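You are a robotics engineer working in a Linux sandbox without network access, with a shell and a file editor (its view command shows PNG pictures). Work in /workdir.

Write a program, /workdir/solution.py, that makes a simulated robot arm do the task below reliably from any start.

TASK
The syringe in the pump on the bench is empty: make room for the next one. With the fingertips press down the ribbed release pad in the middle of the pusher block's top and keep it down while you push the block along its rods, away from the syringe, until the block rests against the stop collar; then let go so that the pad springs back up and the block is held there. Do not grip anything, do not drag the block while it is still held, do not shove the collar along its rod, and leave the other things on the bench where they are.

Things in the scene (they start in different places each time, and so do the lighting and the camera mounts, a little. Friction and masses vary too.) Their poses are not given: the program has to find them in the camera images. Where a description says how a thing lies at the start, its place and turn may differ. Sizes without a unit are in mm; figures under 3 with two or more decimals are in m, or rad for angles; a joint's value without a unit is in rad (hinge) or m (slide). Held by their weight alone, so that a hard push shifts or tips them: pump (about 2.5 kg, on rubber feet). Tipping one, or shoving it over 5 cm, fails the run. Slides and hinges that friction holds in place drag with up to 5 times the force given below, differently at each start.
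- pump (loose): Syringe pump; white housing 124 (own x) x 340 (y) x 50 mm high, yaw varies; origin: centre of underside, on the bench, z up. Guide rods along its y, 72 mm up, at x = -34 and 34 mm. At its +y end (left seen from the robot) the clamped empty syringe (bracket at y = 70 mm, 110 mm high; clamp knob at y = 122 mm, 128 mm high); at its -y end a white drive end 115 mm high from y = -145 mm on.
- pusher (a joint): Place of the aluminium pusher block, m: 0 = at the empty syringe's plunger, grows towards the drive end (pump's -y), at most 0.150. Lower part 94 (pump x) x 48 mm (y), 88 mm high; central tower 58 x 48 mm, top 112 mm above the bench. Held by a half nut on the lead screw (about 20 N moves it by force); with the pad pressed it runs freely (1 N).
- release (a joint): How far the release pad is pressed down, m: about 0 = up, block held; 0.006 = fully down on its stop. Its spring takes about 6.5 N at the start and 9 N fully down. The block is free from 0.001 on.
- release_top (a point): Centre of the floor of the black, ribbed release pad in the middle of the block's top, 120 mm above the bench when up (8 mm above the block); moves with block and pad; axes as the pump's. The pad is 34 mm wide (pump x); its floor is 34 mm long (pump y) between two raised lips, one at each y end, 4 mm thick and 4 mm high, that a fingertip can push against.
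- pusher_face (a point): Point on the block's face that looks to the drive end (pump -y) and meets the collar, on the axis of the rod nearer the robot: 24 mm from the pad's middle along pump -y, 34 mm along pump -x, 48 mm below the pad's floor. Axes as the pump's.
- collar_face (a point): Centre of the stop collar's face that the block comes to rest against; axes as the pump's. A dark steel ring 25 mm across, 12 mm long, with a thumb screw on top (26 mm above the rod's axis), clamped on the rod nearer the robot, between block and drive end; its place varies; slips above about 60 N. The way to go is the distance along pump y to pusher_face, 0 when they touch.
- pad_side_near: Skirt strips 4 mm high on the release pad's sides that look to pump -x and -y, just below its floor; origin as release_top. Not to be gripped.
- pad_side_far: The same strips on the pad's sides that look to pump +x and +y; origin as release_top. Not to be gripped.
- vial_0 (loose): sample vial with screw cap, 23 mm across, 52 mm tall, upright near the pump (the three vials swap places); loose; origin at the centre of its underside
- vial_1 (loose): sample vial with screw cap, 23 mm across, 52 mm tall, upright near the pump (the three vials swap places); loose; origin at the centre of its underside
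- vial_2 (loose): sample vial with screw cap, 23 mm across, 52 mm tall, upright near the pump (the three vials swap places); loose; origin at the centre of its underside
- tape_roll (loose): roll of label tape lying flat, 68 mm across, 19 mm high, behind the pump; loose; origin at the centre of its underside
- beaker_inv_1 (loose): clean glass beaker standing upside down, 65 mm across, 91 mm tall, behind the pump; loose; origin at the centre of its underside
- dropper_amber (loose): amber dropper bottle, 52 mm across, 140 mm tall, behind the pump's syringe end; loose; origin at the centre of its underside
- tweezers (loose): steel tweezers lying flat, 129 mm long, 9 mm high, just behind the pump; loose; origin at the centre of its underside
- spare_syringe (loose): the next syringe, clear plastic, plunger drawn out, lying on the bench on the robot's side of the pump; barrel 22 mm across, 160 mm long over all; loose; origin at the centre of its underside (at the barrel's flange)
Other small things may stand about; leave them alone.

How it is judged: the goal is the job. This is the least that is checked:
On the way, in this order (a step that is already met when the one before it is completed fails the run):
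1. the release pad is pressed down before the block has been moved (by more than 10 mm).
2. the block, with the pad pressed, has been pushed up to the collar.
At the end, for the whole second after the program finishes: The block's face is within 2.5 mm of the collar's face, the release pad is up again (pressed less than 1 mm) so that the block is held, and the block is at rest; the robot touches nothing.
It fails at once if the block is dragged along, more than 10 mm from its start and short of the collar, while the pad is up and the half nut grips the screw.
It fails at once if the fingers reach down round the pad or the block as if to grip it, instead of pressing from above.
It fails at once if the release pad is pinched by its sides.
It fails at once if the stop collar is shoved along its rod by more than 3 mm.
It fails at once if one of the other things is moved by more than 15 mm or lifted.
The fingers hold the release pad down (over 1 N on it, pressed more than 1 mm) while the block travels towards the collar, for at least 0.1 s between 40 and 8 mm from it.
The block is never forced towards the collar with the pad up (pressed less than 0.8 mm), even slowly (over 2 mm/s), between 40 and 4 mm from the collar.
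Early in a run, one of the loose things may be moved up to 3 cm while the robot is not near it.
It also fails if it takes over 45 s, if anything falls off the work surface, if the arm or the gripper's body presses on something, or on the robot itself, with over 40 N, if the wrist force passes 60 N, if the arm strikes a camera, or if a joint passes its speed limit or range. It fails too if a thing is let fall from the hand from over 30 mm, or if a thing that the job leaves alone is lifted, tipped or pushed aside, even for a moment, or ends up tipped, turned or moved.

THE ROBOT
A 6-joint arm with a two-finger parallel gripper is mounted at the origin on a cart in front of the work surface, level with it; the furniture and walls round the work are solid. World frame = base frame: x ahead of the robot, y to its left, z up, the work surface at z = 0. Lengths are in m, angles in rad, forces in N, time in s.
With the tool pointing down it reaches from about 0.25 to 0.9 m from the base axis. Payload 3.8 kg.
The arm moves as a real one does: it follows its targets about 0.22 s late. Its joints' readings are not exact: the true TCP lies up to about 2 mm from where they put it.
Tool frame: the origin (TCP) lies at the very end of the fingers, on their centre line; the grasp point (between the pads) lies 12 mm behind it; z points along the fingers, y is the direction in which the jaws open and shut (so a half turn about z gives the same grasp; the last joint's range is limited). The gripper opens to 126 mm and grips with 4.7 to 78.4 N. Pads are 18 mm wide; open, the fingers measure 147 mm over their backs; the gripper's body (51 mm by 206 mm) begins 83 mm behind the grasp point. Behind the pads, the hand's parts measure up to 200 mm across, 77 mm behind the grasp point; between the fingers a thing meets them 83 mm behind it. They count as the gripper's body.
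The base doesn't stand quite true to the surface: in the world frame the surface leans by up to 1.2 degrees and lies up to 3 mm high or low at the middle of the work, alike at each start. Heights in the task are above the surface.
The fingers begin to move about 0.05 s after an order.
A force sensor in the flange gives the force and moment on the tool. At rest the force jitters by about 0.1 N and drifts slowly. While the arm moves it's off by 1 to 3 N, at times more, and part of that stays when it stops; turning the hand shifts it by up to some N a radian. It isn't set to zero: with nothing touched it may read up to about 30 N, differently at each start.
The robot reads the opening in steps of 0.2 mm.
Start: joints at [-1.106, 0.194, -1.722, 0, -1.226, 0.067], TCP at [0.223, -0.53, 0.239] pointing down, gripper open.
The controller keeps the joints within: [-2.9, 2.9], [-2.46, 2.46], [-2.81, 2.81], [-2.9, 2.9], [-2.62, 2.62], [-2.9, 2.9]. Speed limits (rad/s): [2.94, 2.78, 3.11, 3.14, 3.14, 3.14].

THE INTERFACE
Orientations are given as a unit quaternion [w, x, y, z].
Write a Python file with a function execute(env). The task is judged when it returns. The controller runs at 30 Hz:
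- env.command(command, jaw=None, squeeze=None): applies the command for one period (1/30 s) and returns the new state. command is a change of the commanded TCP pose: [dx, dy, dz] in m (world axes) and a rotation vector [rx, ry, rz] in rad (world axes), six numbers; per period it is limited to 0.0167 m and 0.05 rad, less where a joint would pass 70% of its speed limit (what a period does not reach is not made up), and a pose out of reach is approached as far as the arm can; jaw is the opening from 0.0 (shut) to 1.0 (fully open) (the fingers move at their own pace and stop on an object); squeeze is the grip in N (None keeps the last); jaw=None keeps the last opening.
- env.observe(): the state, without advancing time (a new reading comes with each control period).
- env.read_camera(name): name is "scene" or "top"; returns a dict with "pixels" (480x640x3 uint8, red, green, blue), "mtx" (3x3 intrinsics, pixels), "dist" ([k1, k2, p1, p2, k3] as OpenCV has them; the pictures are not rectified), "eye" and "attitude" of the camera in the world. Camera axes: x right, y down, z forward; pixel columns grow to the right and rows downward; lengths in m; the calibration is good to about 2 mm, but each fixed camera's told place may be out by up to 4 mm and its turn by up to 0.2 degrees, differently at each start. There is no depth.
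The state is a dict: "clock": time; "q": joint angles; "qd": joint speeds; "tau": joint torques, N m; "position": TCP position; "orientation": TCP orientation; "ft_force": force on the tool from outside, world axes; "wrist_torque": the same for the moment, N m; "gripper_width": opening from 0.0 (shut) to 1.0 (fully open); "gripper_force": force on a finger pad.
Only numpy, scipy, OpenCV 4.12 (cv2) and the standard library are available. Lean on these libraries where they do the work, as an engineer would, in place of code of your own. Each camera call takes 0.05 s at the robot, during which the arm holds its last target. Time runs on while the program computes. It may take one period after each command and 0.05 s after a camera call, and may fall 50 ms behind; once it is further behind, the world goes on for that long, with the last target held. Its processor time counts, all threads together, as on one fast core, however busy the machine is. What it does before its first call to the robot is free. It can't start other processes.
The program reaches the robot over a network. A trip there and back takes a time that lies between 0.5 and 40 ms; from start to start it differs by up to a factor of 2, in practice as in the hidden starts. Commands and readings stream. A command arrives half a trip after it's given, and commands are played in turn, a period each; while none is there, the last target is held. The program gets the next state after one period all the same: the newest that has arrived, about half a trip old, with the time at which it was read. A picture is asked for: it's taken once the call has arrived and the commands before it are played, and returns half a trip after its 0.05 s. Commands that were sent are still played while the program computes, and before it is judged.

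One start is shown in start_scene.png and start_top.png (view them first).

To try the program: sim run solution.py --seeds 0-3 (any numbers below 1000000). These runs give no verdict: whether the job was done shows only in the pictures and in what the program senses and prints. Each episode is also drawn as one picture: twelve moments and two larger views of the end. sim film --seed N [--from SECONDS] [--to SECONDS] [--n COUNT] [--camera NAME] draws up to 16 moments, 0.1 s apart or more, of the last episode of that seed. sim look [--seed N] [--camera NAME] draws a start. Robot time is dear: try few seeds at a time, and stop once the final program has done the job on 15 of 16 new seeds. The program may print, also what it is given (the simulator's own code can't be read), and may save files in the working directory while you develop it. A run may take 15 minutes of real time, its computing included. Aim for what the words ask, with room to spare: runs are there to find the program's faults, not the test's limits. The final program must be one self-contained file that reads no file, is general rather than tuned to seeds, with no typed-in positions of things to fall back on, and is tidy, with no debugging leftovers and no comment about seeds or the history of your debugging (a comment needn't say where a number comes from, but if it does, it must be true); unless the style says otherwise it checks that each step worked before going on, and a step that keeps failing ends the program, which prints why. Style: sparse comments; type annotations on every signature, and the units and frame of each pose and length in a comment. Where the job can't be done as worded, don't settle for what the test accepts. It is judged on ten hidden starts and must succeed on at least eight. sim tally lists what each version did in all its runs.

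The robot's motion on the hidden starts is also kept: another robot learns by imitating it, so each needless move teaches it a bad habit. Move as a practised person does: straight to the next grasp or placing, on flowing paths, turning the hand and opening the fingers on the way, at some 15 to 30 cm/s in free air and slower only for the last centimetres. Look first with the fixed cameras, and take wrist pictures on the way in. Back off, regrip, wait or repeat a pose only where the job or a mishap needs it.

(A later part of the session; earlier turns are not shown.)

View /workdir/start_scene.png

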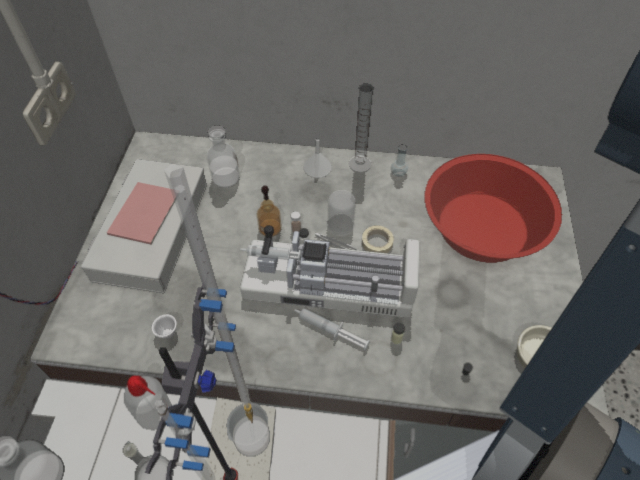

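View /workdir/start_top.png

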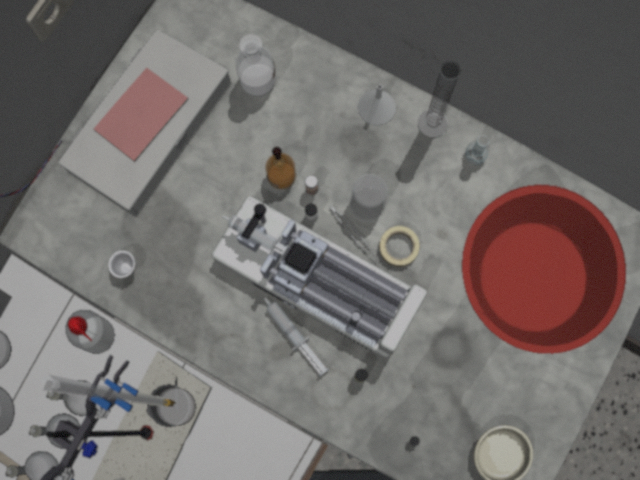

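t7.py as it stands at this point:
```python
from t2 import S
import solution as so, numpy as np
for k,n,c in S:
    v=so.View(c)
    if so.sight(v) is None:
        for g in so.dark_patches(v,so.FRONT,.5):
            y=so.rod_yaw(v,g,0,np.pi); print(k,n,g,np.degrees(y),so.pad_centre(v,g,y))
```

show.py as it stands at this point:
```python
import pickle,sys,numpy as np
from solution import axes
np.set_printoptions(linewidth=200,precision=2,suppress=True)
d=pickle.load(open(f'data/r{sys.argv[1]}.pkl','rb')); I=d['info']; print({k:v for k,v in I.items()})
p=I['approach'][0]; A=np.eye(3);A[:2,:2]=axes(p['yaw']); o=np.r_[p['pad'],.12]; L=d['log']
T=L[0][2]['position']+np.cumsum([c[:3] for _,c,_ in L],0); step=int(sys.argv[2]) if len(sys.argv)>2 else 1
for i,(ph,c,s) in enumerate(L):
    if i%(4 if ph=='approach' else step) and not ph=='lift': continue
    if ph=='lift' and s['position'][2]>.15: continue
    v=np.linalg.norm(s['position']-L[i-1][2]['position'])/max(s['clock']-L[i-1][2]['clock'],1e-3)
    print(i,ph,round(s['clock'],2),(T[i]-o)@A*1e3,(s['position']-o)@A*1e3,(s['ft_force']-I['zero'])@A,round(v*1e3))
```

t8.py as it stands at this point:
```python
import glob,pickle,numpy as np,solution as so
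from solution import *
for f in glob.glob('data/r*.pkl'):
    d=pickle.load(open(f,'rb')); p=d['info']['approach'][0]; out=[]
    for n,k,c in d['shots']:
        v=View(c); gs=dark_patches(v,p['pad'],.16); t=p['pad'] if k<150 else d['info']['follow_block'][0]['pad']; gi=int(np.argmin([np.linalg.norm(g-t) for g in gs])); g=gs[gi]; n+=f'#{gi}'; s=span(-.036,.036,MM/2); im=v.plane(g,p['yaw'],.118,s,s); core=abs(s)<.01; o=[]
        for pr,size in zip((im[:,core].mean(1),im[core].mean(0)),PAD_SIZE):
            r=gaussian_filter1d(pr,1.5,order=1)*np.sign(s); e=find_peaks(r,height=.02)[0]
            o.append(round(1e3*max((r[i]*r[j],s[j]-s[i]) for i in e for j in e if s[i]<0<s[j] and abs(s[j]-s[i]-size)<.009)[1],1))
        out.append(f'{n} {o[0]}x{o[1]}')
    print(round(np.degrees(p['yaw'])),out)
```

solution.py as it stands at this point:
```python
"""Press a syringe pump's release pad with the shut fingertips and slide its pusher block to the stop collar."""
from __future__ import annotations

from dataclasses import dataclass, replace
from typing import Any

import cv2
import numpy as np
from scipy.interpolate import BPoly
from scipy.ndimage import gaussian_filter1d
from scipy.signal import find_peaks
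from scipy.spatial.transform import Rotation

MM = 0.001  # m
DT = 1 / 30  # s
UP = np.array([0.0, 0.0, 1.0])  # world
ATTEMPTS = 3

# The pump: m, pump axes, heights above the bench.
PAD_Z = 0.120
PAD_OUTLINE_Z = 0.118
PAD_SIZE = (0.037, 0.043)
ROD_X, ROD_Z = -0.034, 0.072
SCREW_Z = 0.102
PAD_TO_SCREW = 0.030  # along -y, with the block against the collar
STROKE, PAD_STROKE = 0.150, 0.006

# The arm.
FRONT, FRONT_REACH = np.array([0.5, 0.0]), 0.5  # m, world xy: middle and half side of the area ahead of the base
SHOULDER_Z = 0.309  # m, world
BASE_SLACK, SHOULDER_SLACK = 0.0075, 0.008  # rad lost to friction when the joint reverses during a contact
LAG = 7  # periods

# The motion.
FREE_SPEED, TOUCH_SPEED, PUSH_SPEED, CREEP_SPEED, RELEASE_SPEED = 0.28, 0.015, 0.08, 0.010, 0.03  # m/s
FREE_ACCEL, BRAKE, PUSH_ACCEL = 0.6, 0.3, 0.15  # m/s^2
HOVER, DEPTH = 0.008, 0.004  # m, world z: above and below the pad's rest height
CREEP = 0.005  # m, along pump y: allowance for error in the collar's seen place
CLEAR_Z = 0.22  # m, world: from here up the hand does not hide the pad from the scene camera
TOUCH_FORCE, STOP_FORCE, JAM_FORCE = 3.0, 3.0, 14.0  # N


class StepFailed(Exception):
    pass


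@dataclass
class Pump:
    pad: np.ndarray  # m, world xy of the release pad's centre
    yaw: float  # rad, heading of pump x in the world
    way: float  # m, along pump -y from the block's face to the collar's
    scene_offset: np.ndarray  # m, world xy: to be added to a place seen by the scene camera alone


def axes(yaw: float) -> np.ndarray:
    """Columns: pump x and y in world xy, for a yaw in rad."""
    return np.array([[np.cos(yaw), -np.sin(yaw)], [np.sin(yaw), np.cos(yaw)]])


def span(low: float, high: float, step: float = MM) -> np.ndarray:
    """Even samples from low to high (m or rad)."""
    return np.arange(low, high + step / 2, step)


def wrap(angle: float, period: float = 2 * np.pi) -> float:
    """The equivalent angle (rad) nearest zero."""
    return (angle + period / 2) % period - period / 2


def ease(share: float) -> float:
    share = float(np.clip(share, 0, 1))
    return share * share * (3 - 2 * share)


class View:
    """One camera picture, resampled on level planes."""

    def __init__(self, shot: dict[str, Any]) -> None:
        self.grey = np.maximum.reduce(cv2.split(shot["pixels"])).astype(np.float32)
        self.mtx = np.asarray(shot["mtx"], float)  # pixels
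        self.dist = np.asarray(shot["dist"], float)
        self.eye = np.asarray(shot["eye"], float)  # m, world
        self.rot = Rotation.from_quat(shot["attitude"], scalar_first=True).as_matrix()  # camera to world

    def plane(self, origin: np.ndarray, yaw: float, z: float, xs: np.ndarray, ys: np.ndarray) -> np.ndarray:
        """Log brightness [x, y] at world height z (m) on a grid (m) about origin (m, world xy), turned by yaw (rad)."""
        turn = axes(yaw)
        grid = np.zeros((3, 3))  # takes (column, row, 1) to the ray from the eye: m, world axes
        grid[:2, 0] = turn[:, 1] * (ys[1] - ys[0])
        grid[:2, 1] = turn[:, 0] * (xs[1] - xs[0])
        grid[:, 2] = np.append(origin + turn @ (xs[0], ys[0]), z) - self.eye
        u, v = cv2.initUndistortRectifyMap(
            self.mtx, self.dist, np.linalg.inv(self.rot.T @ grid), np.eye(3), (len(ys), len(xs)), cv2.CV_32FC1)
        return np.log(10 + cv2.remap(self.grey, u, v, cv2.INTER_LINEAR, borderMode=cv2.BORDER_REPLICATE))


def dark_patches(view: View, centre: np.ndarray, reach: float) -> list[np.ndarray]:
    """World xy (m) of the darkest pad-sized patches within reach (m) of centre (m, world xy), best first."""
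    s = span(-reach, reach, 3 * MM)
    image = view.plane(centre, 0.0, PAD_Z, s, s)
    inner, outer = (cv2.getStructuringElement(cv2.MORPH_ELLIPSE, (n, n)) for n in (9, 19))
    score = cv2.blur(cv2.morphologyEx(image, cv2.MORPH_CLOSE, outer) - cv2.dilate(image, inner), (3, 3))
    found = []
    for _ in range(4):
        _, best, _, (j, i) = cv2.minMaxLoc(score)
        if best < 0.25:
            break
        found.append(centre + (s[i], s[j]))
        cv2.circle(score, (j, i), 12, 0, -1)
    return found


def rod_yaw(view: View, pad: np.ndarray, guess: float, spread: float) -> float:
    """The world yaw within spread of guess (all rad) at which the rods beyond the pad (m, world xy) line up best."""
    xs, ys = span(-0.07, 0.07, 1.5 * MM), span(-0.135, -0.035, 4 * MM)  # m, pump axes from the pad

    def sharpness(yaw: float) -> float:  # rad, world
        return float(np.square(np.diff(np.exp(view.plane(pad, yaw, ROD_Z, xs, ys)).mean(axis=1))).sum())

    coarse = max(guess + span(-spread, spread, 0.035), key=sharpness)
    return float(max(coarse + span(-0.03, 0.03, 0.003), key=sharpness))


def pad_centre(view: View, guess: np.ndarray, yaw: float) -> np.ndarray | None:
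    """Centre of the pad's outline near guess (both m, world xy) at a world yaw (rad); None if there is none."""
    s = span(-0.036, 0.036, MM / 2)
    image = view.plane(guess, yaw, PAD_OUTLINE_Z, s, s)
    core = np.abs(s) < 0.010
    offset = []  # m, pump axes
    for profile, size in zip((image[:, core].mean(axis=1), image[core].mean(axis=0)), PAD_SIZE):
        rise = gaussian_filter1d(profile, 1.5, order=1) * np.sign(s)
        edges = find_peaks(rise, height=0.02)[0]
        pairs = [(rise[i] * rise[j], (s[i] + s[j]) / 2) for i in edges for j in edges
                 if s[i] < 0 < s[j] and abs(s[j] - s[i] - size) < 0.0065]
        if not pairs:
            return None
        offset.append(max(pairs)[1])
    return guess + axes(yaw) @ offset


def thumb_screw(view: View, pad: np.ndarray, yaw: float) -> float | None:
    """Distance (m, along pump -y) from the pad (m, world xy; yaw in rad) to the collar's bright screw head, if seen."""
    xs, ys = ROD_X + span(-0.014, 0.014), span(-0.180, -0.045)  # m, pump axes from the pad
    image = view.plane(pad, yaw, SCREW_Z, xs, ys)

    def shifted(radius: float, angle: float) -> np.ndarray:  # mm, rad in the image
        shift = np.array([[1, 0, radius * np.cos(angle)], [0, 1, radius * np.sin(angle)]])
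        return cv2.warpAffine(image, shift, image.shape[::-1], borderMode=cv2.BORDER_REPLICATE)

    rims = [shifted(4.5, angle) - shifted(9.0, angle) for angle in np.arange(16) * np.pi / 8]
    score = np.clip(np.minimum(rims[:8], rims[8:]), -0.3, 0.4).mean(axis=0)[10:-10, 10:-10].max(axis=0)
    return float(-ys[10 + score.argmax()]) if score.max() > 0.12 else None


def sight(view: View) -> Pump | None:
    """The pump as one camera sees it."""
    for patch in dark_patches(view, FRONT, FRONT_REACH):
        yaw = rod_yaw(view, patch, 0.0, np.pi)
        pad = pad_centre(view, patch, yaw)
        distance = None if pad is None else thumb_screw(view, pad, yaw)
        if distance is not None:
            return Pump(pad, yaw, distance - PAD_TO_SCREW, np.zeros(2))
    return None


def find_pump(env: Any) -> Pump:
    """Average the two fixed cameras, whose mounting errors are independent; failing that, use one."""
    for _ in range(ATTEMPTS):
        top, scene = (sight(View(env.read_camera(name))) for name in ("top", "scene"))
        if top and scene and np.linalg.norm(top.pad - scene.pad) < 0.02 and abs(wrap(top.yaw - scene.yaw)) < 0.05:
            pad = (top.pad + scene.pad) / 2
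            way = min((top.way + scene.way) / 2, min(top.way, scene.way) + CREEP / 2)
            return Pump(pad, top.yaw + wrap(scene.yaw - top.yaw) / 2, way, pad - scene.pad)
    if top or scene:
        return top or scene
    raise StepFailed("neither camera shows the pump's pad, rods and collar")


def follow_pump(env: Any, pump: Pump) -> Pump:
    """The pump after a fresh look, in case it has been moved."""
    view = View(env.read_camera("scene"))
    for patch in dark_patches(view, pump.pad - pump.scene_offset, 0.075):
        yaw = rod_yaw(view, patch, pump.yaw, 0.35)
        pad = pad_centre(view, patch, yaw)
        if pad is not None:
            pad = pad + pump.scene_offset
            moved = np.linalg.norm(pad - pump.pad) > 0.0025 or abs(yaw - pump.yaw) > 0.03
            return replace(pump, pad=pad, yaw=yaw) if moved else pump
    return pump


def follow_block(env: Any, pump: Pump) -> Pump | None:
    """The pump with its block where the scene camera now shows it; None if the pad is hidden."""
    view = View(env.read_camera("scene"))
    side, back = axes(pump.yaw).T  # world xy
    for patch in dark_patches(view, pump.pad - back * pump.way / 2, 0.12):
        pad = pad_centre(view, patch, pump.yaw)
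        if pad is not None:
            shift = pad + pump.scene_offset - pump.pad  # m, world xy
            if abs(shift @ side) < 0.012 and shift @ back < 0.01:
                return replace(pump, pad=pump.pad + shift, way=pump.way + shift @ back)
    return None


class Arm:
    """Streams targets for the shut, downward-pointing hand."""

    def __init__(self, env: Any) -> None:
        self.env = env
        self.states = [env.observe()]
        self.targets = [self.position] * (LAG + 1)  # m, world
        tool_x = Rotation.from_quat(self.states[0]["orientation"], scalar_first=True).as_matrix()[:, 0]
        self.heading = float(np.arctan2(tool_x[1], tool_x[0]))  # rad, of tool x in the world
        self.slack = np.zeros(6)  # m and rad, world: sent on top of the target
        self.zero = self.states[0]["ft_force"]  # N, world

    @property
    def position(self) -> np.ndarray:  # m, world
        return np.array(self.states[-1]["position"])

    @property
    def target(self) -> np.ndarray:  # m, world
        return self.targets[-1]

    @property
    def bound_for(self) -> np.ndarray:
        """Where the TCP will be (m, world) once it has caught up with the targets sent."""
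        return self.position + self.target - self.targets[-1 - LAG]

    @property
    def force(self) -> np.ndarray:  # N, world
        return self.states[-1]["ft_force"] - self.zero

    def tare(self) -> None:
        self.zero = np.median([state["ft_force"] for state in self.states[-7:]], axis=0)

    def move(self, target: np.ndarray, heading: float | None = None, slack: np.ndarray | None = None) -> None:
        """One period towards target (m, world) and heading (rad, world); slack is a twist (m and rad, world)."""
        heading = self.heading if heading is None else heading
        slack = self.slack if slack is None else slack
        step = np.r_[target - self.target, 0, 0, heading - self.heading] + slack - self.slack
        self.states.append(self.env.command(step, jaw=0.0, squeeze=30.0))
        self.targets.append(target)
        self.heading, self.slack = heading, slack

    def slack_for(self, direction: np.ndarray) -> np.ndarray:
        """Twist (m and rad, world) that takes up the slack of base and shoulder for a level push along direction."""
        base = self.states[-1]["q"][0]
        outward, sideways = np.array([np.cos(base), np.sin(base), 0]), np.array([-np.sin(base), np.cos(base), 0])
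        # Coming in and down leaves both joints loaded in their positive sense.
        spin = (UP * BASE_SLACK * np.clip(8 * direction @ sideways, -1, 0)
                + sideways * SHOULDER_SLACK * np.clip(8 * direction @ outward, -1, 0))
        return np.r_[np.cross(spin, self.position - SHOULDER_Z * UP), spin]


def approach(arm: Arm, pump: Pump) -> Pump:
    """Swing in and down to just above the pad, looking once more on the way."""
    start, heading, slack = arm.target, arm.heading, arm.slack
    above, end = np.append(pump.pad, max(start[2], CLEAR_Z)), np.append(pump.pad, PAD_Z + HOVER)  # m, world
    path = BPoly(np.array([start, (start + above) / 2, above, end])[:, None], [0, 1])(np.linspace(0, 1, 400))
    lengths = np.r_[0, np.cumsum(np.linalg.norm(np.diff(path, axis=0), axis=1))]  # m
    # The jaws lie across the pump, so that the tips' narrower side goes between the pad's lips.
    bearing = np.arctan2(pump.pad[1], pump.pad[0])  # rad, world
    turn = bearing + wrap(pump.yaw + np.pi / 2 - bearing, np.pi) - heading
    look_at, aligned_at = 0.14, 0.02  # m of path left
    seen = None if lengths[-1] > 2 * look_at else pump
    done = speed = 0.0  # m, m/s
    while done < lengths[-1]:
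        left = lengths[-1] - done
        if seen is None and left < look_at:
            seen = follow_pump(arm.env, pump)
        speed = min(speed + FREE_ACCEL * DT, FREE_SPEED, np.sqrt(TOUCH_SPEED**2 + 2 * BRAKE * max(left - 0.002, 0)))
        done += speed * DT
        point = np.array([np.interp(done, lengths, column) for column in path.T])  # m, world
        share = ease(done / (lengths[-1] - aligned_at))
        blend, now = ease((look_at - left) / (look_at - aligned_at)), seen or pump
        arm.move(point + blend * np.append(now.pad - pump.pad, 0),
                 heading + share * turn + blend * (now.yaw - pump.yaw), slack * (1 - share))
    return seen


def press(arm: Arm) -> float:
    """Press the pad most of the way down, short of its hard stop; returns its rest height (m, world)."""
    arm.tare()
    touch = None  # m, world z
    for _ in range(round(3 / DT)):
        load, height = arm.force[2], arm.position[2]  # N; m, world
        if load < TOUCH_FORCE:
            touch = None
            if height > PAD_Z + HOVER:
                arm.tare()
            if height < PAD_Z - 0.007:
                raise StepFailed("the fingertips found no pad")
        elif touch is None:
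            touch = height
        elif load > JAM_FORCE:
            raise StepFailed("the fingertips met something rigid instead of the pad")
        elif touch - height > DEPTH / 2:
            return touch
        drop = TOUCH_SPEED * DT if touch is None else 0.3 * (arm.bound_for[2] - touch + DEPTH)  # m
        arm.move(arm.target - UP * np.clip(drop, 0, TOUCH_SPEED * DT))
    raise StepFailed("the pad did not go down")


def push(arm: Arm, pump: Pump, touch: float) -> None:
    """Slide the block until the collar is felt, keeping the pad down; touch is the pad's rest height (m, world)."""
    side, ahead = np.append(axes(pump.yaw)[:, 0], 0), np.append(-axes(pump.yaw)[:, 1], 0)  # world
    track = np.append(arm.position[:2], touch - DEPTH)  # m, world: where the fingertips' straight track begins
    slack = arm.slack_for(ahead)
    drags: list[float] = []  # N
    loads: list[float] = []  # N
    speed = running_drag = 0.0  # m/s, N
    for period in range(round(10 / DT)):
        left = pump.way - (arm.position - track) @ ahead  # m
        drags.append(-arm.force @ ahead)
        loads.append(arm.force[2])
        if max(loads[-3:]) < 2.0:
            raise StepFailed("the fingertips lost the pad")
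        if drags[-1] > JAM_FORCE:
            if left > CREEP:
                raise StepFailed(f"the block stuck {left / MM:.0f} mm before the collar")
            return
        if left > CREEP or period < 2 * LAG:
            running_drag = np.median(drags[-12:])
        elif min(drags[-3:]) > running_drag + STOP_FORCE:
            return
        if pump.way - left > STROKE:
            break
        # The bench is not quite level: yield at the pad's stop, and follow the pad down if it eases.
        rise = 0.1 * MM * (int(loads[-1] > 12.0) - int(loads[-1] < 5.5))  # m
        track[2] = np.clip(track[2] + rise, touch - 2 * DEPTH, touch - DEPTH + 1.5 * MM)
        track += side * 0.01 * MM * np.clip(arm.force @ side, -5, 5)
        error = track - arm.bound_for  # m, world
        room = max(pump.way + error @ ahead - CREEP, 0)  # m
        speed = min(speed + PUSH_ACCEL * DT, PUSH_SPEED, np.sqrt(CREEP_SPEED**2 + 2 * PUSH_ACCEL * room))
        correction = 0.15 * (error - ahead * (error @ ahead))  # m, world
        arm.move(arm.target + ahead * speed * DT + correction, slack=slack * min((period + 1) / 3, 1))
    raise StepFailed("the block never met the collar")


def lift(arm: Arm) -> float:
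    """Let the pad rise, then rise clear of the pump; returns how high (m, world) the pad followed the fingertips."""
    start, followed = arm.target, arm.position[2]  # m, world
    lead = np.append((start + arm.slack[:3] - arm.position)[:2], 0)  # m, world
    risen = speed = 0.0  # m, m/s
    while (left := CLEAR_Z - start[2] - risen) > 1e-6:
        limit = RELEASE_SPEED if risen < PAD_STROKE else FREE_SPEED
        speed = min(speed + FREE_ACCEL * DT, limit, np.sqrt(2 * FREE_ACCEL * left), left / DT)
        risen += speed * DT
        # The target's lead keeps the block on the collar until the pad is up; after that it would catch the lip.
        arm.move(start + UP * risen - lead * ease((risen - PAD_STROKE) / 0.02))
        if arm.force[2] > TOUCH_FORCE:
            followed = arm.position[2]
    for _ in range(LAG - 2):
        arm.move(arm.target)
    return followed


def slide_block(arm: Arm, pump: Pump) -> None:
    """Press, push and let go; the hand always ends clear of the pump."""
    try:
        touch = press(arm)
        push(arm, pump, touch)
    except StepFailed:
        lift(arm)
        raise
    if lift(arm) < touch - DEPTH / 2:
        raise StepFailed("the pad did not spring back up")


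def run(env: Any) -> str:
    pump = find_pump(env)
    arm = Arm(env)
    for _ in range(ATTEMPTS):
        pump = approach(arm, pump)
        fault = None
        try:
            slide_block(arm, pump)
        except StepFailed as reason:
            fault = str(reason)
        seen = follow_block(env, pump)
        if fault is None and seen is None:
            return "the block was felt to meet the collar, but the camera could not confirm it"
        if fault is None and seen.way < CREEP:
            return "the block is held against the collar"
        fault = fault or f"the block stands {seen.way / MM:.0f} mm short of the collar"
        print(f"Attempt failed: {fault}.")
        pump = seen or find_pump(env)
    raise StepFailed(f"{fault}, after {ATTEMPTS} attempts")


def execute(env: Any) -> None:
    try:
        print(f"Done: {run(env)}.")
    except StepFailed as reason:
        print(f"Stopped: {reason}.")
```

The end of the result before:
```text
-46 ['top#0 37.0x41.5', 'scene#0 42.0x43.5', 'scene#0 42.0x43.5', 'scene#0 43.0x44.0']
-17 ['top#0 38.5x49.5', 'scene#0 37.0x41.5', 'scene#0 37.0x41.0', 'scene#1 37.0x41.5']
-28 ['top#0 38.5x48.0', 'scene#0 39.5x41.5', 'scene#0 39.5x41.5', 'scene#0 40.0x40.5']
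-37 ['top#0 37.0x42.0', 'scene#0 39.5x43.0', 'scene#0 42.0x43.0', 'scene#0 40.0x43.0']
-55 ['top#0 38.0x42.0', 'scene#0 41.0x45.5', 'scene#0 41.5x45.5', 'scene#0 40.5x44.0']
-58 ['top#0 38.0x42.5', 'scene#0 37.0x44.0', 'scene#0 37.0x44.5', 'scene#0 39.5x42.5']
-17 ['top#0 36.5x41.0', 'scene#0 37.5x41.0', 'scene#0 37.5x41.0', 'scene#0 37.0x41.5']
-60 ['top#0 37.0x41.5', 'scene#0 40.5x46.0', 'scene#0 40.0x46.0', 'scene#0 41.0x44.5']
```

```bash
cd /workdir; python3 - <<'E'
s=open('solution.py').read()
s=s.replace("PAD_SIZE = (0.037, 0.043)","PAD_SIZE, PAD_WALL = np.array([0.035, 0.041]), 0.008")
s=s.replace('''    offset = []  # m, pump axes
    for profile, size in zip((image[:, core].mean(axis=1), image[core].mean(axis=0)), PAD_SIZE):''','''    slant = np.abs((guess - view.eye[:2]) @ axes(yaw)) / (view.eye[2] - PAD_Z)
    sizes = PAD_SIZE + PAD_WALL * slant  # m, pump axes: seen from aside, the pad's wall adds to its outline
    offset = []  # m, pump axes
    for profile, size in zip((image[:, core].mean(axis=1), image[core].mean(axis=0)), sizes):''')
s=s.replace('''        pairs = [(rise[i] * rise[j], (s[i] + s[j]) / 2) for i in edges for j in edges
                 if s[i] < 0 < s[j] and abs(s[j] - s[i] - size) < 0.0065]''','''        pairs = [(rise[i] * rise[j] * np.exp(-(misfit / 0.004) ** 2), (s[i] + s[j]) / 2) for i in edges for j in edges
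                 if s[i] < 0 < s[j] and abs(misfit := s[j] - s[i] - size) < 0.0065]''')
open('solution.py','w').write(s)
E
python3 t7.py; python3 - <<'E'
import glob,pickle,numpy as np,solution as so
for f in glob.glob('data/r*.pkl'):
    d=pickle.load(open(f,'rb'))
    class E:
        def __init__(s): s.it=iter(d['shots'])
        def read_camera(s,n): return next(s.it)[2]
    e=E(); p=so.find_pump(e); q=so.follow_pump(e,p); b=so.follow_block(e,q)
    print(f,((p.pad-d['info']['find_pump'][0]['pad'])*1e3).round(1),q is p,round(p.way*1e3,1),round(b.way*1e3,1))
E
mk(){ (cat solution.py; echo "$2"; cat wrap.py) > $1; }
mk f_rear.py '
_fp=find_pump
def find_pump(env):
    p=_fp(env); d=axes(p.yaw)@[0,.011]; return replace(p,pad=p.pad+d,scene_offset=p.scene_offset+d)'
mk f_front.py '
_fp=find_pump
def find_pump(env):
    p=_fp(env); d=axes(p.yaw)@[.006,-.011]; return replace(p,pad=p.pad+d,scene_offset=p.scene_offset+d)'
mk f_moved.py '
_fp=find_pump
def find_pump(env):
    p=_fp(env); return replace(p,pad=p.pad+[.022,-.021],yaw=p.yaw+.15)'
mk f_retry.py '
_pu=push; _n=[0]
def push(arm,pump,touch):
    global STOP_FORCE
    _n[0]+=1
    STOP_FORCE=-5 if _n[0]==1 else 3.0
    _pu(arm,replace(pump,way=pump.way-.025) if _n[0]==1 else pump,touch)'
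rm /tmp/o; for t in rear:20 front:23 moved:35 retry:42; do sim run f_${t%:*}.py --seeds ${t#*:} >> /tmp/o; done; grep -v drawn /tmp/o; python3 summ.py /tmp/o
```

```text
data/r290212.pkl [0. 0.] True 100.5 1.3
data/r295968.pkl [-0.7  0.2] True 64.5 -0.8
data/r273918.pkl [-0.5 -1. ] True 124.5 -0.3
data/r307249.pkl [0. 0.] True 62.5 2.2
data/r284410.pkl [0. 0.] True 102.5 1.3
data/r272811.pkl [-0.5  0.7] True 105.5 0.6
data/r301918.pkl [0. 0.] True 83.5 -0.8
data/r299640.pkl [0. 0.] True 101.0 1.0
seed 20: ran (15.86 s)
  peaks (forces smoothed over 0.04 s; joint_speed as a share of its limit): {'wrist_N': 10.4, 'joint_speed': 0.21}
  printed:
    Attempt failed: the pad did not spring back up.
    Attempt failed: the pad did not spring back up.
    Attempt failed: the pad did not spring back up.
    Stopped: the pad did not spring back up, after 3 attempts.
    KEY 307249
1 run
seed 23: ran (9.37 s)
  peaks (forces smoothed over 0.04 s; joint_speed as a share of its limit): {'wrist_N': 14.69, 'joint_speed': 0.2}
  printed:
    Done: the block is held against the collar.
    KEY 284410
1 run
seed 35: ran (9.1 s)
  peaks (forces smoothed over 0.04 s; joint_speed as a share of its limit): {'wrist_N': 11.41, 'joint_speed': 0.26}
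  printed:
    Done: the block is held against the collar.
    KEY 295968
1 run
seed 42: ran (14.0 s)
  peaks (forces smoothed over 0.04 s; joint_speed as a share of its limit): {'wrist_N': 11.11, 'joint_speed': 0.21}
  printed:
    Attempt failed: the block stands 28 mm short of the collar.
    Done: the block is held against the collar.
    KEY 273918
1 run
20 307249 pad [587.5 158.9] yaw -37 camdiff [ 0.5 20.9] moved 0.0 touch 4.5 depth 2.3..5.1 Fz 1.8..8.7 Fx 3.1 drag 3.0 stop 5.4 way 62.5 went 61.1 liftFy -0.5..7.8 liftFz -2.4 back 3.86 foll -3.1 gap 2.1 n 3 shots 6
23 284410 pad [660.2 109.8] yaw -55 camdiff [ 17.2 -22.2] moved 0.0 touch 3.9 depth 3.3..5.9 Fz 5.3..7.6 Fx 5.2 drag 3.3 stop 9.2 way 102.5 went 98.4 liftFy 8.1..13.6 liftFz -7.5 back 0.13 foll -1.8 gap -2.9 n 1 shots 4
35 295968 pad [479.2 139.1] yaw -17 camdiff [-0.2  6. ] moved 30.6 touch 0.4 depth 3.7..4.7 Fz 6.9..8.6 Fx 3.1 drag 2.0 stop 8.4 way 64.5 went 66.2 liftFy 3.2..8.8 liftFz -2.0 back 0.00 foll 0.1 gap -0.8 n 1 shots 4
42 273918 pad [620.4 178.1] yaw -28 camdiff [0.9 0.2] moved 0.0 touch 1.1 depth 2.0..5.1 Fz 6.4..8.2 Fx 4.7 drag 1.5 stop 8.0 way 124.5 went 125.3 liftFy -0.9..8.4 liftFz -2.5 back 0.21 foll -0.0 gap -0.3 n 2 shots 5
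```

```bash
cd /workdir; python3 show.py 307249 2 | awk '$2!="approach" || $1>200' | cut -c1-900 | sed -n '1,150p'; echo; python3 show.py 284410 2 | awk '$2!="approach"' | sed -n '10,120p'
```

```text
{'find_pump': [{'pad': array([0.59, 0.16]), 'yaw': -0.648092653589783, 'way': 0.06249999999999992, 'scene_offset': array([0.01, 0.01])}], 'follow_pump': [{'pad': array([0.59, 0.16]), 'yaw': -0.648092653589783, 'way': 0.06249999999999992, 'scene_offset': array([0.01, 0.01])}], 'approach': [{'pad': array([0.59, 0.16]), 'yaw': -0.648092653589783, 'way': 0.06249999999999992, 'scene_offset': array([0.01, 0.01])}, {'pad': array([0.55, 0.11]), 'yaw': -0.648092653589783, 'way': np.float64(0.0020436307643334206), 'scene_offset': array([0.01, 0.01])}, {'pad': array([0.55, 0.11]), 'yaw': -0.648092653589783, 'way': np.float64(0.0021124192683214015), 'scene_offset': array([0.01, 0.01])}], 'press': [np.float64(0.12446896368321582), np.float64(0.12470296673406643), np.float64(0.12470339650751543)], 'zero': array([ 5.02, -7.68,  1.63]), 'push': [None, None, None], 'lift': [np.float64(0.12134959830266294
110 press 3.96 [-0. -0.  7.] [ 1.08 -1.53 14.27] [0.3  0.14 0.11] 37
112 press 4.03 [-0. -0.  6.] [ 1.34 -0.67 12.72] [ 0.18  0.33 -0.58] 24
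114 press 4.09 [-0. -0.  5.] [ 1.59  0.01 11.66] [ 0.    0.18 -0.37] 18
116 press 4.16 [-0. -0.  4.] [ 1.82  0.57 10.78] [ 0.41  0.23 -0.2 ] 16
118 press 4.22 [-0. -0.  3.] [2.02 1.06 9.93] [ 0.52  0.44 -0.23] 15
120 press 4.29 [-0. -0.  2.] [2.2  1.47 9.06] [ 0.18  0.34 -0.07] 15
122 press 4.36 [-0. -0.  1.] [2.35 1.8  8.15] [0.24 0.64 0.73] 15
124 press 4.42 [-0. -0. -0.] [2.07 1.49 6.72] [0.32 0.59 0.29] 25
126 press 4.49 [-0. -0. -1.] [1.65 0.93 5.09] [0.69 1.8  2.11] 25
128 press 4.56 [-0.   -0.   -1.65] [1.64 0.96 3.98] [1.23 1.71 6.49] 15
130 press 4.62 [-0.   -0.   -1.86] [1.65 0.97 3.13] [1.61 1.28 6.1 ] 12
132 press 4.69 [-0.   -0.   -2.04] [1.66 0.98 2.32] [1.31 0.82 6.68] 12
134 push 4.76 [ 2.97 -1.55  1.1 ] [1.66 0.98 1.65] [1.28 0.76 7.1 ] 9
136 push 4.83 [ 4.47 -3.24  2.59] [1.67 0.99 1.22] [1.43 0.86 7.1 ] 5
138 push 4.89 [ 4.47 -5.07  2.52] [1.67 0.98 1.05] [1.61 1.13 7.09] 3
140 push 4.96 [ 4.49 -7.57  2.48] [1.63 0.93 0.7 ] [1.9  1.95 7.36] 6
142 push 5.03 [  4.53 -10.74   2.53] [1.54 0.75 0.08] [3.17 3.31 7.91] 12
144 push 5.09 [  4.59 -14.57   2.72] [ 1.55 -0.44 -0.51] [3.22 3.76 8.12] 23
146 push 5.16 [  4.65 -19.07   2.96] [ 1.64 -2.6  -0.63] [3.05 3.83 7.97] 35
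148 push 5.22 [  4.68 -24.24   3.12] [ 1.72 -5.42 -0.49] [2.34 3.15 8.68] 45
150 push 5.29 [  4.7  -29.57   3.2 ] [ 1.8  -8.85 -0.27] [1.44 3.34 7.97] 54
152 push 5.36 [  4.71 -34.9    3.24] [  1.88 -12.87  -0.04] [1.59 2.96 8.03] 63
154 push 5.42 [  4.72 -40.24   3.28] [  1.95 -17.43   0.15] [0.51 3.43 7.07] 70
156 push 5.49 [  4.72 -45.34   3.3 ] [  2.02 -22.36   0.31] [0.75 3.1  7.58] 75
158 push 5.56 [  4.71 -49.81   3.3 ] [  2.1  -27.49   0.44] [1.12 3.49 7.87] 78
160 push 5.62 [  4.69 -53.6    3.28] [  2.17 -32.68   0.55] [1.14 3.4  7.95] 78
162 push 5.69 [  4.67 -56.74   3.25] [  2.23 -37.71   0.65] [0.69 2.77 7.87] 74
164 push 5.76 [  4.63 -59.22   3.21] [  2.29 -42.37   0.73] [1.11 3.1  8.01] 68
166 push 5.83 [  4.59 -61.01   3.16] [  2.35 -46.53   0.79] [1.21 3.35 6.81] 60
168 push 5.89 [  4.55 -62.01   3.1 ] [  2.39 -50.1    0.83] [1.67 3.38 6.95] 51
170 push 5.96 [  4.51 -62.67   3.04] [  2.42 -53.04   0.84] [1.85 2.72 7.33] 42
172 push 6.03 [  4.47 -63.34   2.99] [  2.45 -55.31   0.84] [2.06 2.54 7.05] 31
174 push 6.09 [  4.44 -64.01   2.94] [  2.46 -56.95   0.83] [1.84 3.12 7.37] 22
176 push 6.16 [  4.41 -64.67   2.89] [  2.48 -58.13   0.79] [2.02 3.25 7.54] 17
178 push 6.22 [  4.38 -65.34   2.85] [  2.48 -59.05   0.74] [2.46 3.49 7.82] 13
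180 push 6.29 [  4.35 -66.01   2.81] [  2.65 -59.46   0.77] [0.03 7.57 7.79] 5
182 push 6.36 [  4.27 -66.67   2.76] [  2.68 -59.83   0.86] [-0.06  7.58  7.68] 7
183 lift 6.39 [  4.27 -66.67   3.43] [  2.66 -60.09   0.89] [0.15 7.58 7.75] 8
184 lift 6.42 [  4.27 -66.67   4.43] [  2.65 -60.37   0.9 ] [0.3  7.84 7.6 ] 8
185 lift 6.46 [  4.27 -66.67   5.43] [  2.63 -60.69   0.88] [0.58 7.84 7.36] 10
186 lift 6.49 [  4.27 -66.67   6.43] [  2.59 -61.03   0.89] [0.71 7.04 7.39] 11
187 lift 6.53 [  4.27 -66.67   7.43] [  2.52 -61.45   0.92] [1.71 3.93 1.94] 13
188 lift 6.56 [  4.27 -66.67   8.43] [  2.43 -61.87   0.88] [0.56 3.2  5.22] 13
189 lift 6.59 [  4.26 -66.65   9.43] [  2.45 -62.08   1.05] [0.2  5.09 4.26] 8
190 lift 6.62 [  4.21 -66.42  11.09] [  2.49 -62.19   1.35] [-0.67  3.94  3.32] 10
191 lift 6.66 [  4.05 -65.73  13.43] [  2.6  -62.29   1.75] [-1.11  1.63  1.01] 13
192 lift 6.69 [  3.75 -64.43  16.43] [  2.79 -62.54   2.37] [-0.05  1.22 -0.54] 21
193 lift 6.72 [  3.32 -62.57  20.09] [  2.71 -63.33   3.24] [-0.2   0.29 -0.79] 35
194 lift 6.76 [  2.87 -60.65  24.43] [  2.59 -64.25   4.35] [-0.25  1.08 -0.5 ] 43
195 lift 6.79 [  2.68 -59.83  29.43] [  2.38 -65.17   5.64] [-0.18  0.84 -0.6 ] 48
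196 lift 6.83 [  2.68 -59.83  35.09] [  1.97 -66.11   7.07] [ 0.    0.76 -0.65] 53
197 lift 6.86 [  2.68 -59.83  41.43] [  1.28 -67.02   8.67] [ 0.11 -0.19 -0.95] 59
198 lift 6.89 [  2.68 -59.83  48.43] [  0.85 -67.57  10.91] [-0.18 -0.19 -1.1 ] 70
199 lift 6.92 [  2.68 -59.83  56.09] [  0.85 -67.57  13.98] [-0.55 -1.   -1.22] 92
200 lift 6.96 [  2.68 -59.83  64.16] [  1.26 -67.05  17.97] [-0.7  -0.93 -0.66] 121
201 lift 6.99 [  2.68 -59.83  71.52] [  1.91 -66.22  22.82] [-0.25 -0.26 -0.32] 148
202 lift 7.03 [  2.68 -59.83  78.19] [  2.65 -65.28  28.42] [ 0.16 -0.16  0.37] 172
216 approach 7.58 [  3.15 -60.24 104.69] [  4.99 -61.5  103.34] [ 0.35 -0.02 -0.95] 33
220 approach 7.72 [  4.07 -61.17  95.32] [  3.91 -61.32 104.11] [-0.27  0.22 -0.44] 5
224 approach 7.85 [  3.2  -61.15  73.78] [  3.89 -61.28 104.12] [-0.27  0.17 -0.61] 0
228 approach 7.98 [  1.4  -60.64  48.09] [  6.49 -57.94  98.1 ] [0.27 1.17 2.26] 105
232 approach 8.12 [  0.71 -60.44  29.29] [  4.7  -60.17  73.06] [-0.26 -0.15  0.34] 217
236 approach 8.25 [  0.72 -60.45  16.92] [  2.02 -61.81  47.15] [ 0.04  0.22 -0.54] 173
240 approach 8.38 [  0.73 -60.46  10.31] [  1.35 -61.39  29.64] [-0.14  0.74  0.23] 110
244 approach 8.52 [  0.73 -60.46   8.13] [  1.36 -61.01  18.72] [ 0.05  0.68 -1.  ] 66
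246 press 8.58 [  0.73 -60.46   7.5 ] [  1.37 -60.95  15.28] [-0.01 -0.35 -0.56] 47
248 press 8.65 [  0.73 -60.46   6.5 ] [  1.43 -60.86  12.95] [ 0.11  0.04 -0.51] 31
250 press 8.72 [  0.73 -60.46   5.5 ] [  1.52 -60.72  11.4 ] [-0.27  0.31 -0.16] 21
252 press 8.78 [  0.73 -60.46   4.5 ] [  1.61 -60.58  10.21] [ 0.21  0.08 -0.23] 17
254 press 8.85 [  0.73 -60.46   3.5 ] [  1.65 -60.52   9.1 ] [-0.28 -0.16  0.36] 17
256 press 8.92 [  0.73 -60.46   2.5 ] [  1.63 -60.55   7.95] [-0.27 -0.35  0.1 ] 17
258 press 8.98 [  0.73 -60.46   1.5 ] [  1.57 -60.62   6.77] [ 0.42 -0.25  0.13] 18
260 press 9.05 [  0.73 -60.46   0.5 ] [  1.53 -60.67   5.63] [0.53 0.14 0.77] 17
262 press 9.12 [  0.73 -60.46  -0.5 ] [  1.58 -60.61   4.7 ] [ 0.29 -0.25  4.76] 13
264 press 9.18 [  0.73 -60.46  -0.79] [  1.63 -60.55   3.9 ] [-1.09 -1.03  5.93] 12
266 press 9.25 [  0.73 -60.46  -1.02] [  1.64 -60.54   3.03] [-0.77 -1.01  6.48] 13
268 push 9.32 [  2.08 -61.17   0.34] [  1.64 -60.54   2.21] [-0.68 -0.9   6.84] 12
270 push 9.38 [  4.79 -62.92   3.21] [  1.65 -60.54   1.61] [-0.59 -0.98  7.62] 8
272 push 9.45 [  4.78 -63.58   3.14] [  1.66 -60.52   1.37] [-0.58 -1.16  7.85] 2
274 push 9.52 [  4.78 -64.25   3.08] [  1.64 -60.55   1.16] [-0.36 -0.59  7.98] 3
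276 push 9.58 [  4.78 -64.92   3.05] [  1.6  -60.6    0.86] [0.4  0.09 8.08] 5
278 push 9.65 [  4.79 -65.58   3.08] [  1.54 -60.68   0.52] [0.79 0.63 7.76] 5
280 push 9.72 [  4.82 -66.25   3.18] [  1.59 -60.85   0.17] [0.5  3.22 8.13] 7
282 push 9.78 [  4.81 -66.92   3.33] [  1.74 -61.34  -0.12] [0.79 2.12 1.82] 10
284 push 9.85 [  4.78 -67.58   3.47] [  1.75 -62.1   -0.18] [-1.03  6.37  6.5 ] 9
286 push 9.92 [  4.73 -68.25   3.56] [  1.9  -62.48   0.05] [-1.36  6.46  6.57] 8
287 lift 9.95 [  4.73 -68.25   4.23] [  1.94 -62.7    0.19] [-1.17  6.38  6.07] 8
288 lift 9.98 [  4.73 -68.25   5.23] [  1.99 -62.95   0.33] [-1.21  6.24  6.2 ] 8
289 lift 10.02 [  4.73 -68.25   6.23] [  2.02 -63.22   0.44] [-0.91  6.35  5.9 ] 9
290 lift 10.05 [  4.73 -68.25   7.23] [  2.05 -63.5    0.56] [-0.72  6.67  5.86] 9
291 lift 10.08 [  4.73 -68.25   8.23] [  2.09 -63.75   0.72] [-0.97  5.96  5.39] 9
292 lift 10.12 [  4.73 -68.25   9.23] [  2.15 -63.91   0.96] [-1.19  5.3   4.92] 9
293 lift 10.15 [  4.72 -68.23  10.23] [  2.21 -64.05   1.25] [-1.99  3.98  3.56] 10
294 lift 10.18 [  4.63 -68.03  11.9 ] [  2.32 -64.18   1.61] [-1.2  2.5  1.6] 12
295 lift 10.22 [  4.34 -67.45  14.23] [  2.56 -64.37   2.1 ] [-0.25  0.9  -0.63] 18
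296 lift 10.25 [  3.8  -66.36  17.23] [  2.89 -64.69   2.85] [ 0.31  0.76 -0.78] 26
297 lift 10.28 [  3.03 -64.79  20.9 ] [  2.96 -65.47   3.87] [ 0.67  0.56 -0.46] 39
298 lift 10.32 [  2.24 -63.18  25.23] [  2.89 -66.4    5.07] [ 0.55  0.22 -0.72] 46
299 lift 10.35 [  1.9  -62.48  30.23] [  2.71 -67.31   6.44] [ 0.7  -0.22 -0.07] 50
300 lift 10.38 [  1.9  -62.48  35.9 ] [  2.29 -68.2    7.94] [ 1.1  -0.18  0.29] 54
301 lift 10.42 [  1.9  -62.48  42.23] [  1.6  -69.07   9.63] [-0.66 -0.37 -0.43] 61
302 lift 10.45 [  1.9  -62.48  49.23] [  1.13 -69.66  11.92] [-0.55 -0.46 -0.73] 73
303 lift 10.48 [  1.9  -62.48  56.9 ] [  1.04 -69.78  15.02] [-0.33 -0.59 -1.04] 93
304 lift 10.52 [  1.9  -62.48  64.86] [  1.32 -69.43  19.  ] [ 0.69 -0.75 -1.51] 120
305 lift 10.55 [  1.9  -62.48  72.13] [  1.84 -68.77  23.81] [ 0.2   0.09 -1.24] 147
306 lift 10.58 [  1.9  -62.48  78.7 ] [  2.46 -67.98  29.38] [ 1.02 -0.06 -0.12] 170
320 approach 11.14 [  2.49 -62.39 104.26] [  3.61 -63.7  103.03] [-0.05 -0.04 -0.36] 33
324 approach 11.28 [  3.58 -62.09  94.85] [  2.71 -63.54 103.79] [-0.18 -0.09  0.03] 6
328 approach 11.41 [  2.91 -61.47  73.42] [  2.82 -63.36 103.98] [0.1  0.07 0.15] 1
332 approach 11.54 [  1.32 -60.69  47.93] [  6.28 -58.92  97.69] [ 1.21 -0.23  1.72] 109
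336 approach 11.68 [  0.71 -60.39  29.22] [  4.54 -60.1   72.55] [ 0.21  0.72 -0.13] 218
340 approach 11.81 [  0.73 -60.39  16.87] [  1.69 -61.65  46.79] [-1.49  0.84 -0.68] 171
344 approach 11.94 [  0.74 -60.39  10.29] [  1.22 -61.26  29.53] [-0.49  0.58 -0.76] 108
348 approach 12.07 [  0.74 -60.39   8.12] [  1.34 -60.91  18.7 ] [0.02 0.32 0.34] 66
350 press 12.14 [  0.74 -60.39   7.5 ] [  1.36 -60.88  15.26] [ 0.47  0.54 -0.7 ] 47
352 press 12.21 [  0.74 -60.39   6.5 ] [  1.43 -60.79  12.93] [ 0.18  0.14 -0.23] 31
354 press 12.28 [  0.74 -60.39   5.5 ] [  1.53 -60.66  11.39] [ 0.21 -0.32 -0.08] 21
356 press 12.34 [  0.74 -60.39   4.5 ] [  1.63 -60.52  10.21] [ 0.27 -0.35 -0.2 ] 17
358 press 12.41 [  0.74 -60.39   3.5 ] [  1.66 -60.46   9.09] [-0.01 -0.01  0.  ] 17
360 press 12.47 [  0.74 -60.39   2.5 ] [  1.64 -60.48   7.95] [-0.38  0.35 -0.48] 17
362 press 12.54 [  0.74 -60.39   1.5 ] [  1.58 -60.55   6.77] [-0.28 -0.16 -0.39] 18
364 press 12.61 [  0.74 -60.39   0.5 ] [  1.54 -60.6    5.63] [-0.35  0.14  0.77] 17
366 press 12.68 [  0.74 -60.39  -0.5 ] [  1.59 -60.55   4.7 ] [-0.4  -0.28  4.35] 13
368 press 12.74 [  0.74 -60.39  -0.79] [  1.64 -60.49   3.91] [-0.71 -1.22  5.87] 12
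370 press 12.81 [  0.74 -60.39  -1.02] [  1.65 -60.47   3.03] [-0.56 -1.16  6.2 ] 13
372 push 12.88 [  2.09 -61.1    0.34] [  1.65 -60.47   2.21] [-0.48 -1.09  6.27] 12
374 push 12.94 [  4.8  -62.85   3.21] [  1.65 -60.47   1.6 ] [-0.59 -1.28  6.94] 8
376 push 13.01 [  4.8  -63.51   3.14] [  1.66 -60.46   1.37] [-0.72 -1.16  7.16] 2
378 push 13.07 [  4.79 -64.18   3.08] [  1.65 -60.48   1.16] [-0.54 -0.82  7.33] 3
380 push 13.14 [  4.78 -64.85   3.05] [  1.61 -60.53   0.86] [-0.39 -0.47  7.25] 5
382 push 13.21 [  4.79 -65.51   3.09] [  1.55 -60.61   0.52] [0.33 0.67 7.28] 5
384 push 13.28 [  4.81 -66.18   3.18] [  1.6  -60.78   0.18] [-0.26  3.22  7.65] 7
386 push 13.34 [  4.79 -66.85   3.33] [  1.8  -61.12  -0.07] [-2.05  5.41  7.31] 6
387 lift 13.38 [  4.79 -66.85   4.  ] [  1.77 -61.61  -0.13] [-0.52 -0.52  6.37] 15
388 lift 13.41 [  4.79 -66.85   5.  ] [  1.8  -61.94  -0.11] [-0.73  4.75  6.26] 10
389 lift 13.44 [  4.79 -66.85   6.  ] [  1.82 -62.27  -0.04] [-0.19  6.53  5.94] 10
390 lift 13.47 [  4.79 -66.85   7.  ] [  1.85 -62.52   0.12] [-0.93  6.8   6.16] 9
391 lift 13.51 [  4.79 -66.85   8.  ] [  1.9  -62.69   0.35] [-1.69  6.56  6.03] 9
392 lift 13.54 [  4.79 -66.85   9.  ] [  1.97 -62.79   0.65] [-2.33  5.87  5.96] 10
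393 lift 13.57 [  4.78 -66.83  10.  ] [  2.05 -62.83   1.01] [-3.38  4.8   4.91] 11
394 lift 13.61 [  4.68 -66.63  11.66] [  2.13 -62.89   1.39] [-2.78  2.11  2.92] 12
395 lift 13.64 [  4.38 -66.06  14.  ] [  2.3  -62.98   1.83] [-1.61  0.57  0.84] 14
396 lift 13.68 [  3.81 -64.97  17.  ] [  2.65 -63.1    2.46] [-0.36  0.02 -0.22] 22
397 lift 13.71 [  3.   -63.41  20.66] [  2.89 -63.56   3.39] [ 0.49  0.61 -0.12] 32
398 lift 13.74 [  2.16 -61.81  25.  ] [  2.78 -64.52   4.5 ] [ 0.52  0.04 -0.86] 44
399 lift 13.78 [  1.8  -61.12  30.  ] [  2.56 -65.49   5.85] [ 0.84  0.01 -0.64] 50
400 lift 13.81 [  1.8  -61.12  35.66] [  2.13 -66.43   7.36] [ 0.81  0.68 -1.12] 55
401 lift 13.84 [  1.8  -61.12  42.  ] [  1.44 -67.32   9.08] [-0.5   0.84 -1.81] 62
402 lift 13.88 [  1.8  -61.12  49.  ] [  0.92 -67.98  11.38] [-0.24 -0.09 -2.36] 73

126 press 4.49 [ 0.  0. -1.] [1.74 2.15 5.79] [0.33 1.38 1.32] 20
128 press 4.56 [ 0.  0. -2.] [1.64 2.09 4.47] [0.32 3.42 2.67] 19
130 press 4.62 [ 0.    0.   -2.65] [1.54 2.05 3.35] [0.38 4.71 3.94] 17
132 press 4.69 [ 0.    0.   -2.78] [1.38 1.74 2.2 ] [0.6  4.42 4.21] 19
134 push 4.76 [ 1.71 -0.42 -0.99] [1.25 1.27 1.09] [3.6  2.17 6.44] 18
136 push 4.83 [ 5.16 -1.75  2.6 ] [1.23 1.19 0.3 ] [3.77 2.83 6.12] 10
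138 push 4.89 [ 5.22 -3.25  2.56] [1.24 1.2  0.08] [4.24 2.23 6.65] 1
140 push 4.96 [ 5.28 -5.42  2.54] [ 1.22  1.17 -0.18] [4.58 3.06 7.06] 4
142 push 5.03 [ 5.36 -8.25  2.61] [ 1.1   0.77 -0.8 ] [6.02 3.4  7.46] 13
144 push 5.09 [  5.5  -11.75   2.87] [ 1.   -0.23 -1.69] [6.6  3.42 7.65] 22
146 push 5.16 [  5.65 -15.92   3.26] [ 1.13 -2.18 -2.01] [5.24 3.27 7.56] 33
148 push 5.22 [  5.77 -20.75   3.58] [ 1.22 -4.78 -1.89] [3.69 3.64 7.01] 41
150 push 5.29 [  5.87 -26.08   3.78] [ 1.29 -7.91 -1.58] [1.72 3.4  7.14] 49
152 push 5.36 [  5.97 -31.42   3.89] [  1.35 -11.62  -1.24] [1.06 3.76 6.96] 58
154 push 5.42 [  6.07 -36.75   3.98] [  1.41 -15.94  -0.93] [1.15 3.54 6.44] 67
156 push 5.49 [  6.17 -42.08   4.06] [  1.47 -20.75  -0.69] [0.06 3.32 6.19] 73
158 push 5.56 [  6.25 -47.42   4.12] [  1.52 -25.85  -0.49] [-0.56  3.54  6.34] 77
160 push 5.62 [  6.32 -52.75   4.14] [  1.59 -31.09  -0.33] [-1.69  3.33  5.86] 79
162 push 5.69 [  6.37 -58.08   4.14] [  1.65 -36.4   -0.2 ] [-2.27  3.08  6.37] 80
164 push 5.76 [  6.41 -63.42   4.13] [  1.71 -41.74  -0.1 ] [-3.18  3.56  6.9 ] 80
166 push 5.83 [  6.43 -68.75   4.11] [  1.76 -47.09  -0.03] [-2.94  3.39  5.76] 80
168 push 5.89 [  6.43 -74.08   4.09] [  1.82 -52.44   0.02] [-3.24  2.79  6.52] 80
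170 push 5.96 [  6.42 -79.42   4.07] [  1.86 -57.8    0.06] [-3.82  3.23  6.73] 80
172 push 6.03 [  6.38 -84.39   4.04] [  1.91 -63.16   0.08] [-4.11  2.94  6.54] 80
174 push 6.09 [  6.33 -88.67   4.01] [  1.95 -68.51   0.11] [-3.49  2.88  6.82] 80
176 push 6.16 [  6.26 -92.25   3.97] [  1.98 -73.78   0.14] [-3.16  2.77  6.65] 79
178 push 6.22 [  6.19 -95.16   3.93] [  2.01 -78.8    0.17] [-3.27  3.25  5.79] 74
180 push 6.29 [  6.1  -97.4    3.88] [  2.03 -83.37   0.21] [-3.86  3.04  6.13] 66
182 push 6.36 [  6.   -98.92   3.83] [  2.05 -87.36   0.25] [-1.8   3.52  6.49] 58
184 push 6.42 [  5.89 -99.7    3.77] [  2.06 -90.72   0.28] [-2.34  3.21  6.7 ] 48
186 push 6.49 [   5.78 -100.37    3.7 ] [  2.06 -93.42   0.3 ] [-2.16  2.94  6.31] 38
188 push 6.56 [   5.67 -101.04    3.64] [  2.05 -95.43   0.3 ] [-1.64  2.61  6.13] 28
190 push 6.62 [   5.55 -101.7     3.59] [  2.04 -96.85   0.29] [-0.77  2.61  6.06] 19
192 push 6.69 [   5.44 -102.37    3.53] [  2.03 -97.88   0.26] [-0.25  2.76  6.28] 14
194 push 6.76 [   5.33 -103.04    3.48] [  2.11 -98.3    0.3 ] [-2.76  6.09  5.96] 3
196 push 6.83 [   5.17 -103.7     3.41] [  2.15 -98.38   0.46] [-3.14  8.23  5.79] 3
198 lift 6.89 [   5.09 -104.04    4.02] [  2.17 -98.45   0.65] [-3.25  9.98  5.62] 3
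199 lift 6.92 [   5.09 -104.04    5.02] [  2.18 -98.49   0.74] [-3.37 11.28  5.65] 3
200 lift 6.96 [   5.09 -104.04    6.02] [  2.19 -98.53   0.83] [-3.34 12.22  5.52] 3
201 lift 6.99 [   5.09 -104.04    7.02] [  2.19 -98.58   0.93] [-3.54 13.57  5.35] 3
202 lift 7.03 [   5.09 -104.04    8.02] [  2.18 -98.73   1.09] [-1.6  11.75  5.42] 7
203 lift 7.06 [   5.09 -104.04    9.02] [  2.2  -98.87   1.32] [-1.83 12.14  4.99] 8
204 lift 7.09 [   5.08 -104.02   10.02] [  2.25 -98.9    1.67] [-2.57 11.62  5.13] 11
205 lift 7.12 [   4.98 -103.82   11.69] [  2.3  -98.9    2.08] [-3.16 10.51  3.62] 12
206 lift 7.16 [   4.68 -103.26   14.02] [  2.34 -98.87   2.51] [-3.86  9.65  1.6 ] 13
207 lift 7.19 [   4.13 -102.19   17.02] [  2.38 -98.83   2.94] [-4.58  8.92 -0.28] 13
208 lift 7.22 [   3.33 -100.67   20.69] [  2.43 -98.78   3.4 ] [-4.2   8.15 -2.94] 14
209 lift 7.26 [  2.51 -99.09  25.02] [  2.37 -98.93   3.96] [-1.79  9.37 -4.66] 18
210 lift 7.29 [  2.16 -98.41  30.02] [  2.18 -99.43   4.54] [ 1.5   8.3  -7.33] 24
211 lift 7.33 [  2.16 -98.41  35.69] [   1.79 -100.24    5.26] [ 2.67  7.96 -7.33] 35
212 lift 7.36 [  2.16 -98.41  42.02] [   1.27 -101.32    6.13] [ 2.21  8.05 -7.46] 44
213 lift 7.39 [  2.16 -98.41  49.02] [   0.7  -102.53    7.41] [ 1.07  6.03 -6.77] 56
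214 lift 7.42 [  2.16 -98.41  56.69] [   0.01 -104.04    9.52] [ 0.15  0.62 -2.96] 81
215 lift 7.46 [  2.16 -98.41  64.74] [  -0.45 -104.99   12.58] [-0.23 -0.36 -2.79] 97
216 lift 7.49 [  2.16 -98.41  72.1 ] [  -0.44 -104.96   16.92] [-0.09  0.62 -2.7 ] 130
217 lift 7.53 [  2.16 -98.41  78.76] [  -0.12 -104.3    22.49] [ 0.23 -0.12 -2.91] 169
218 lift 7.56 [  2.16 -98.41  84.72] [   0.4  -103.22   29.13] [-0.09  0.07 -2.38] 203
```

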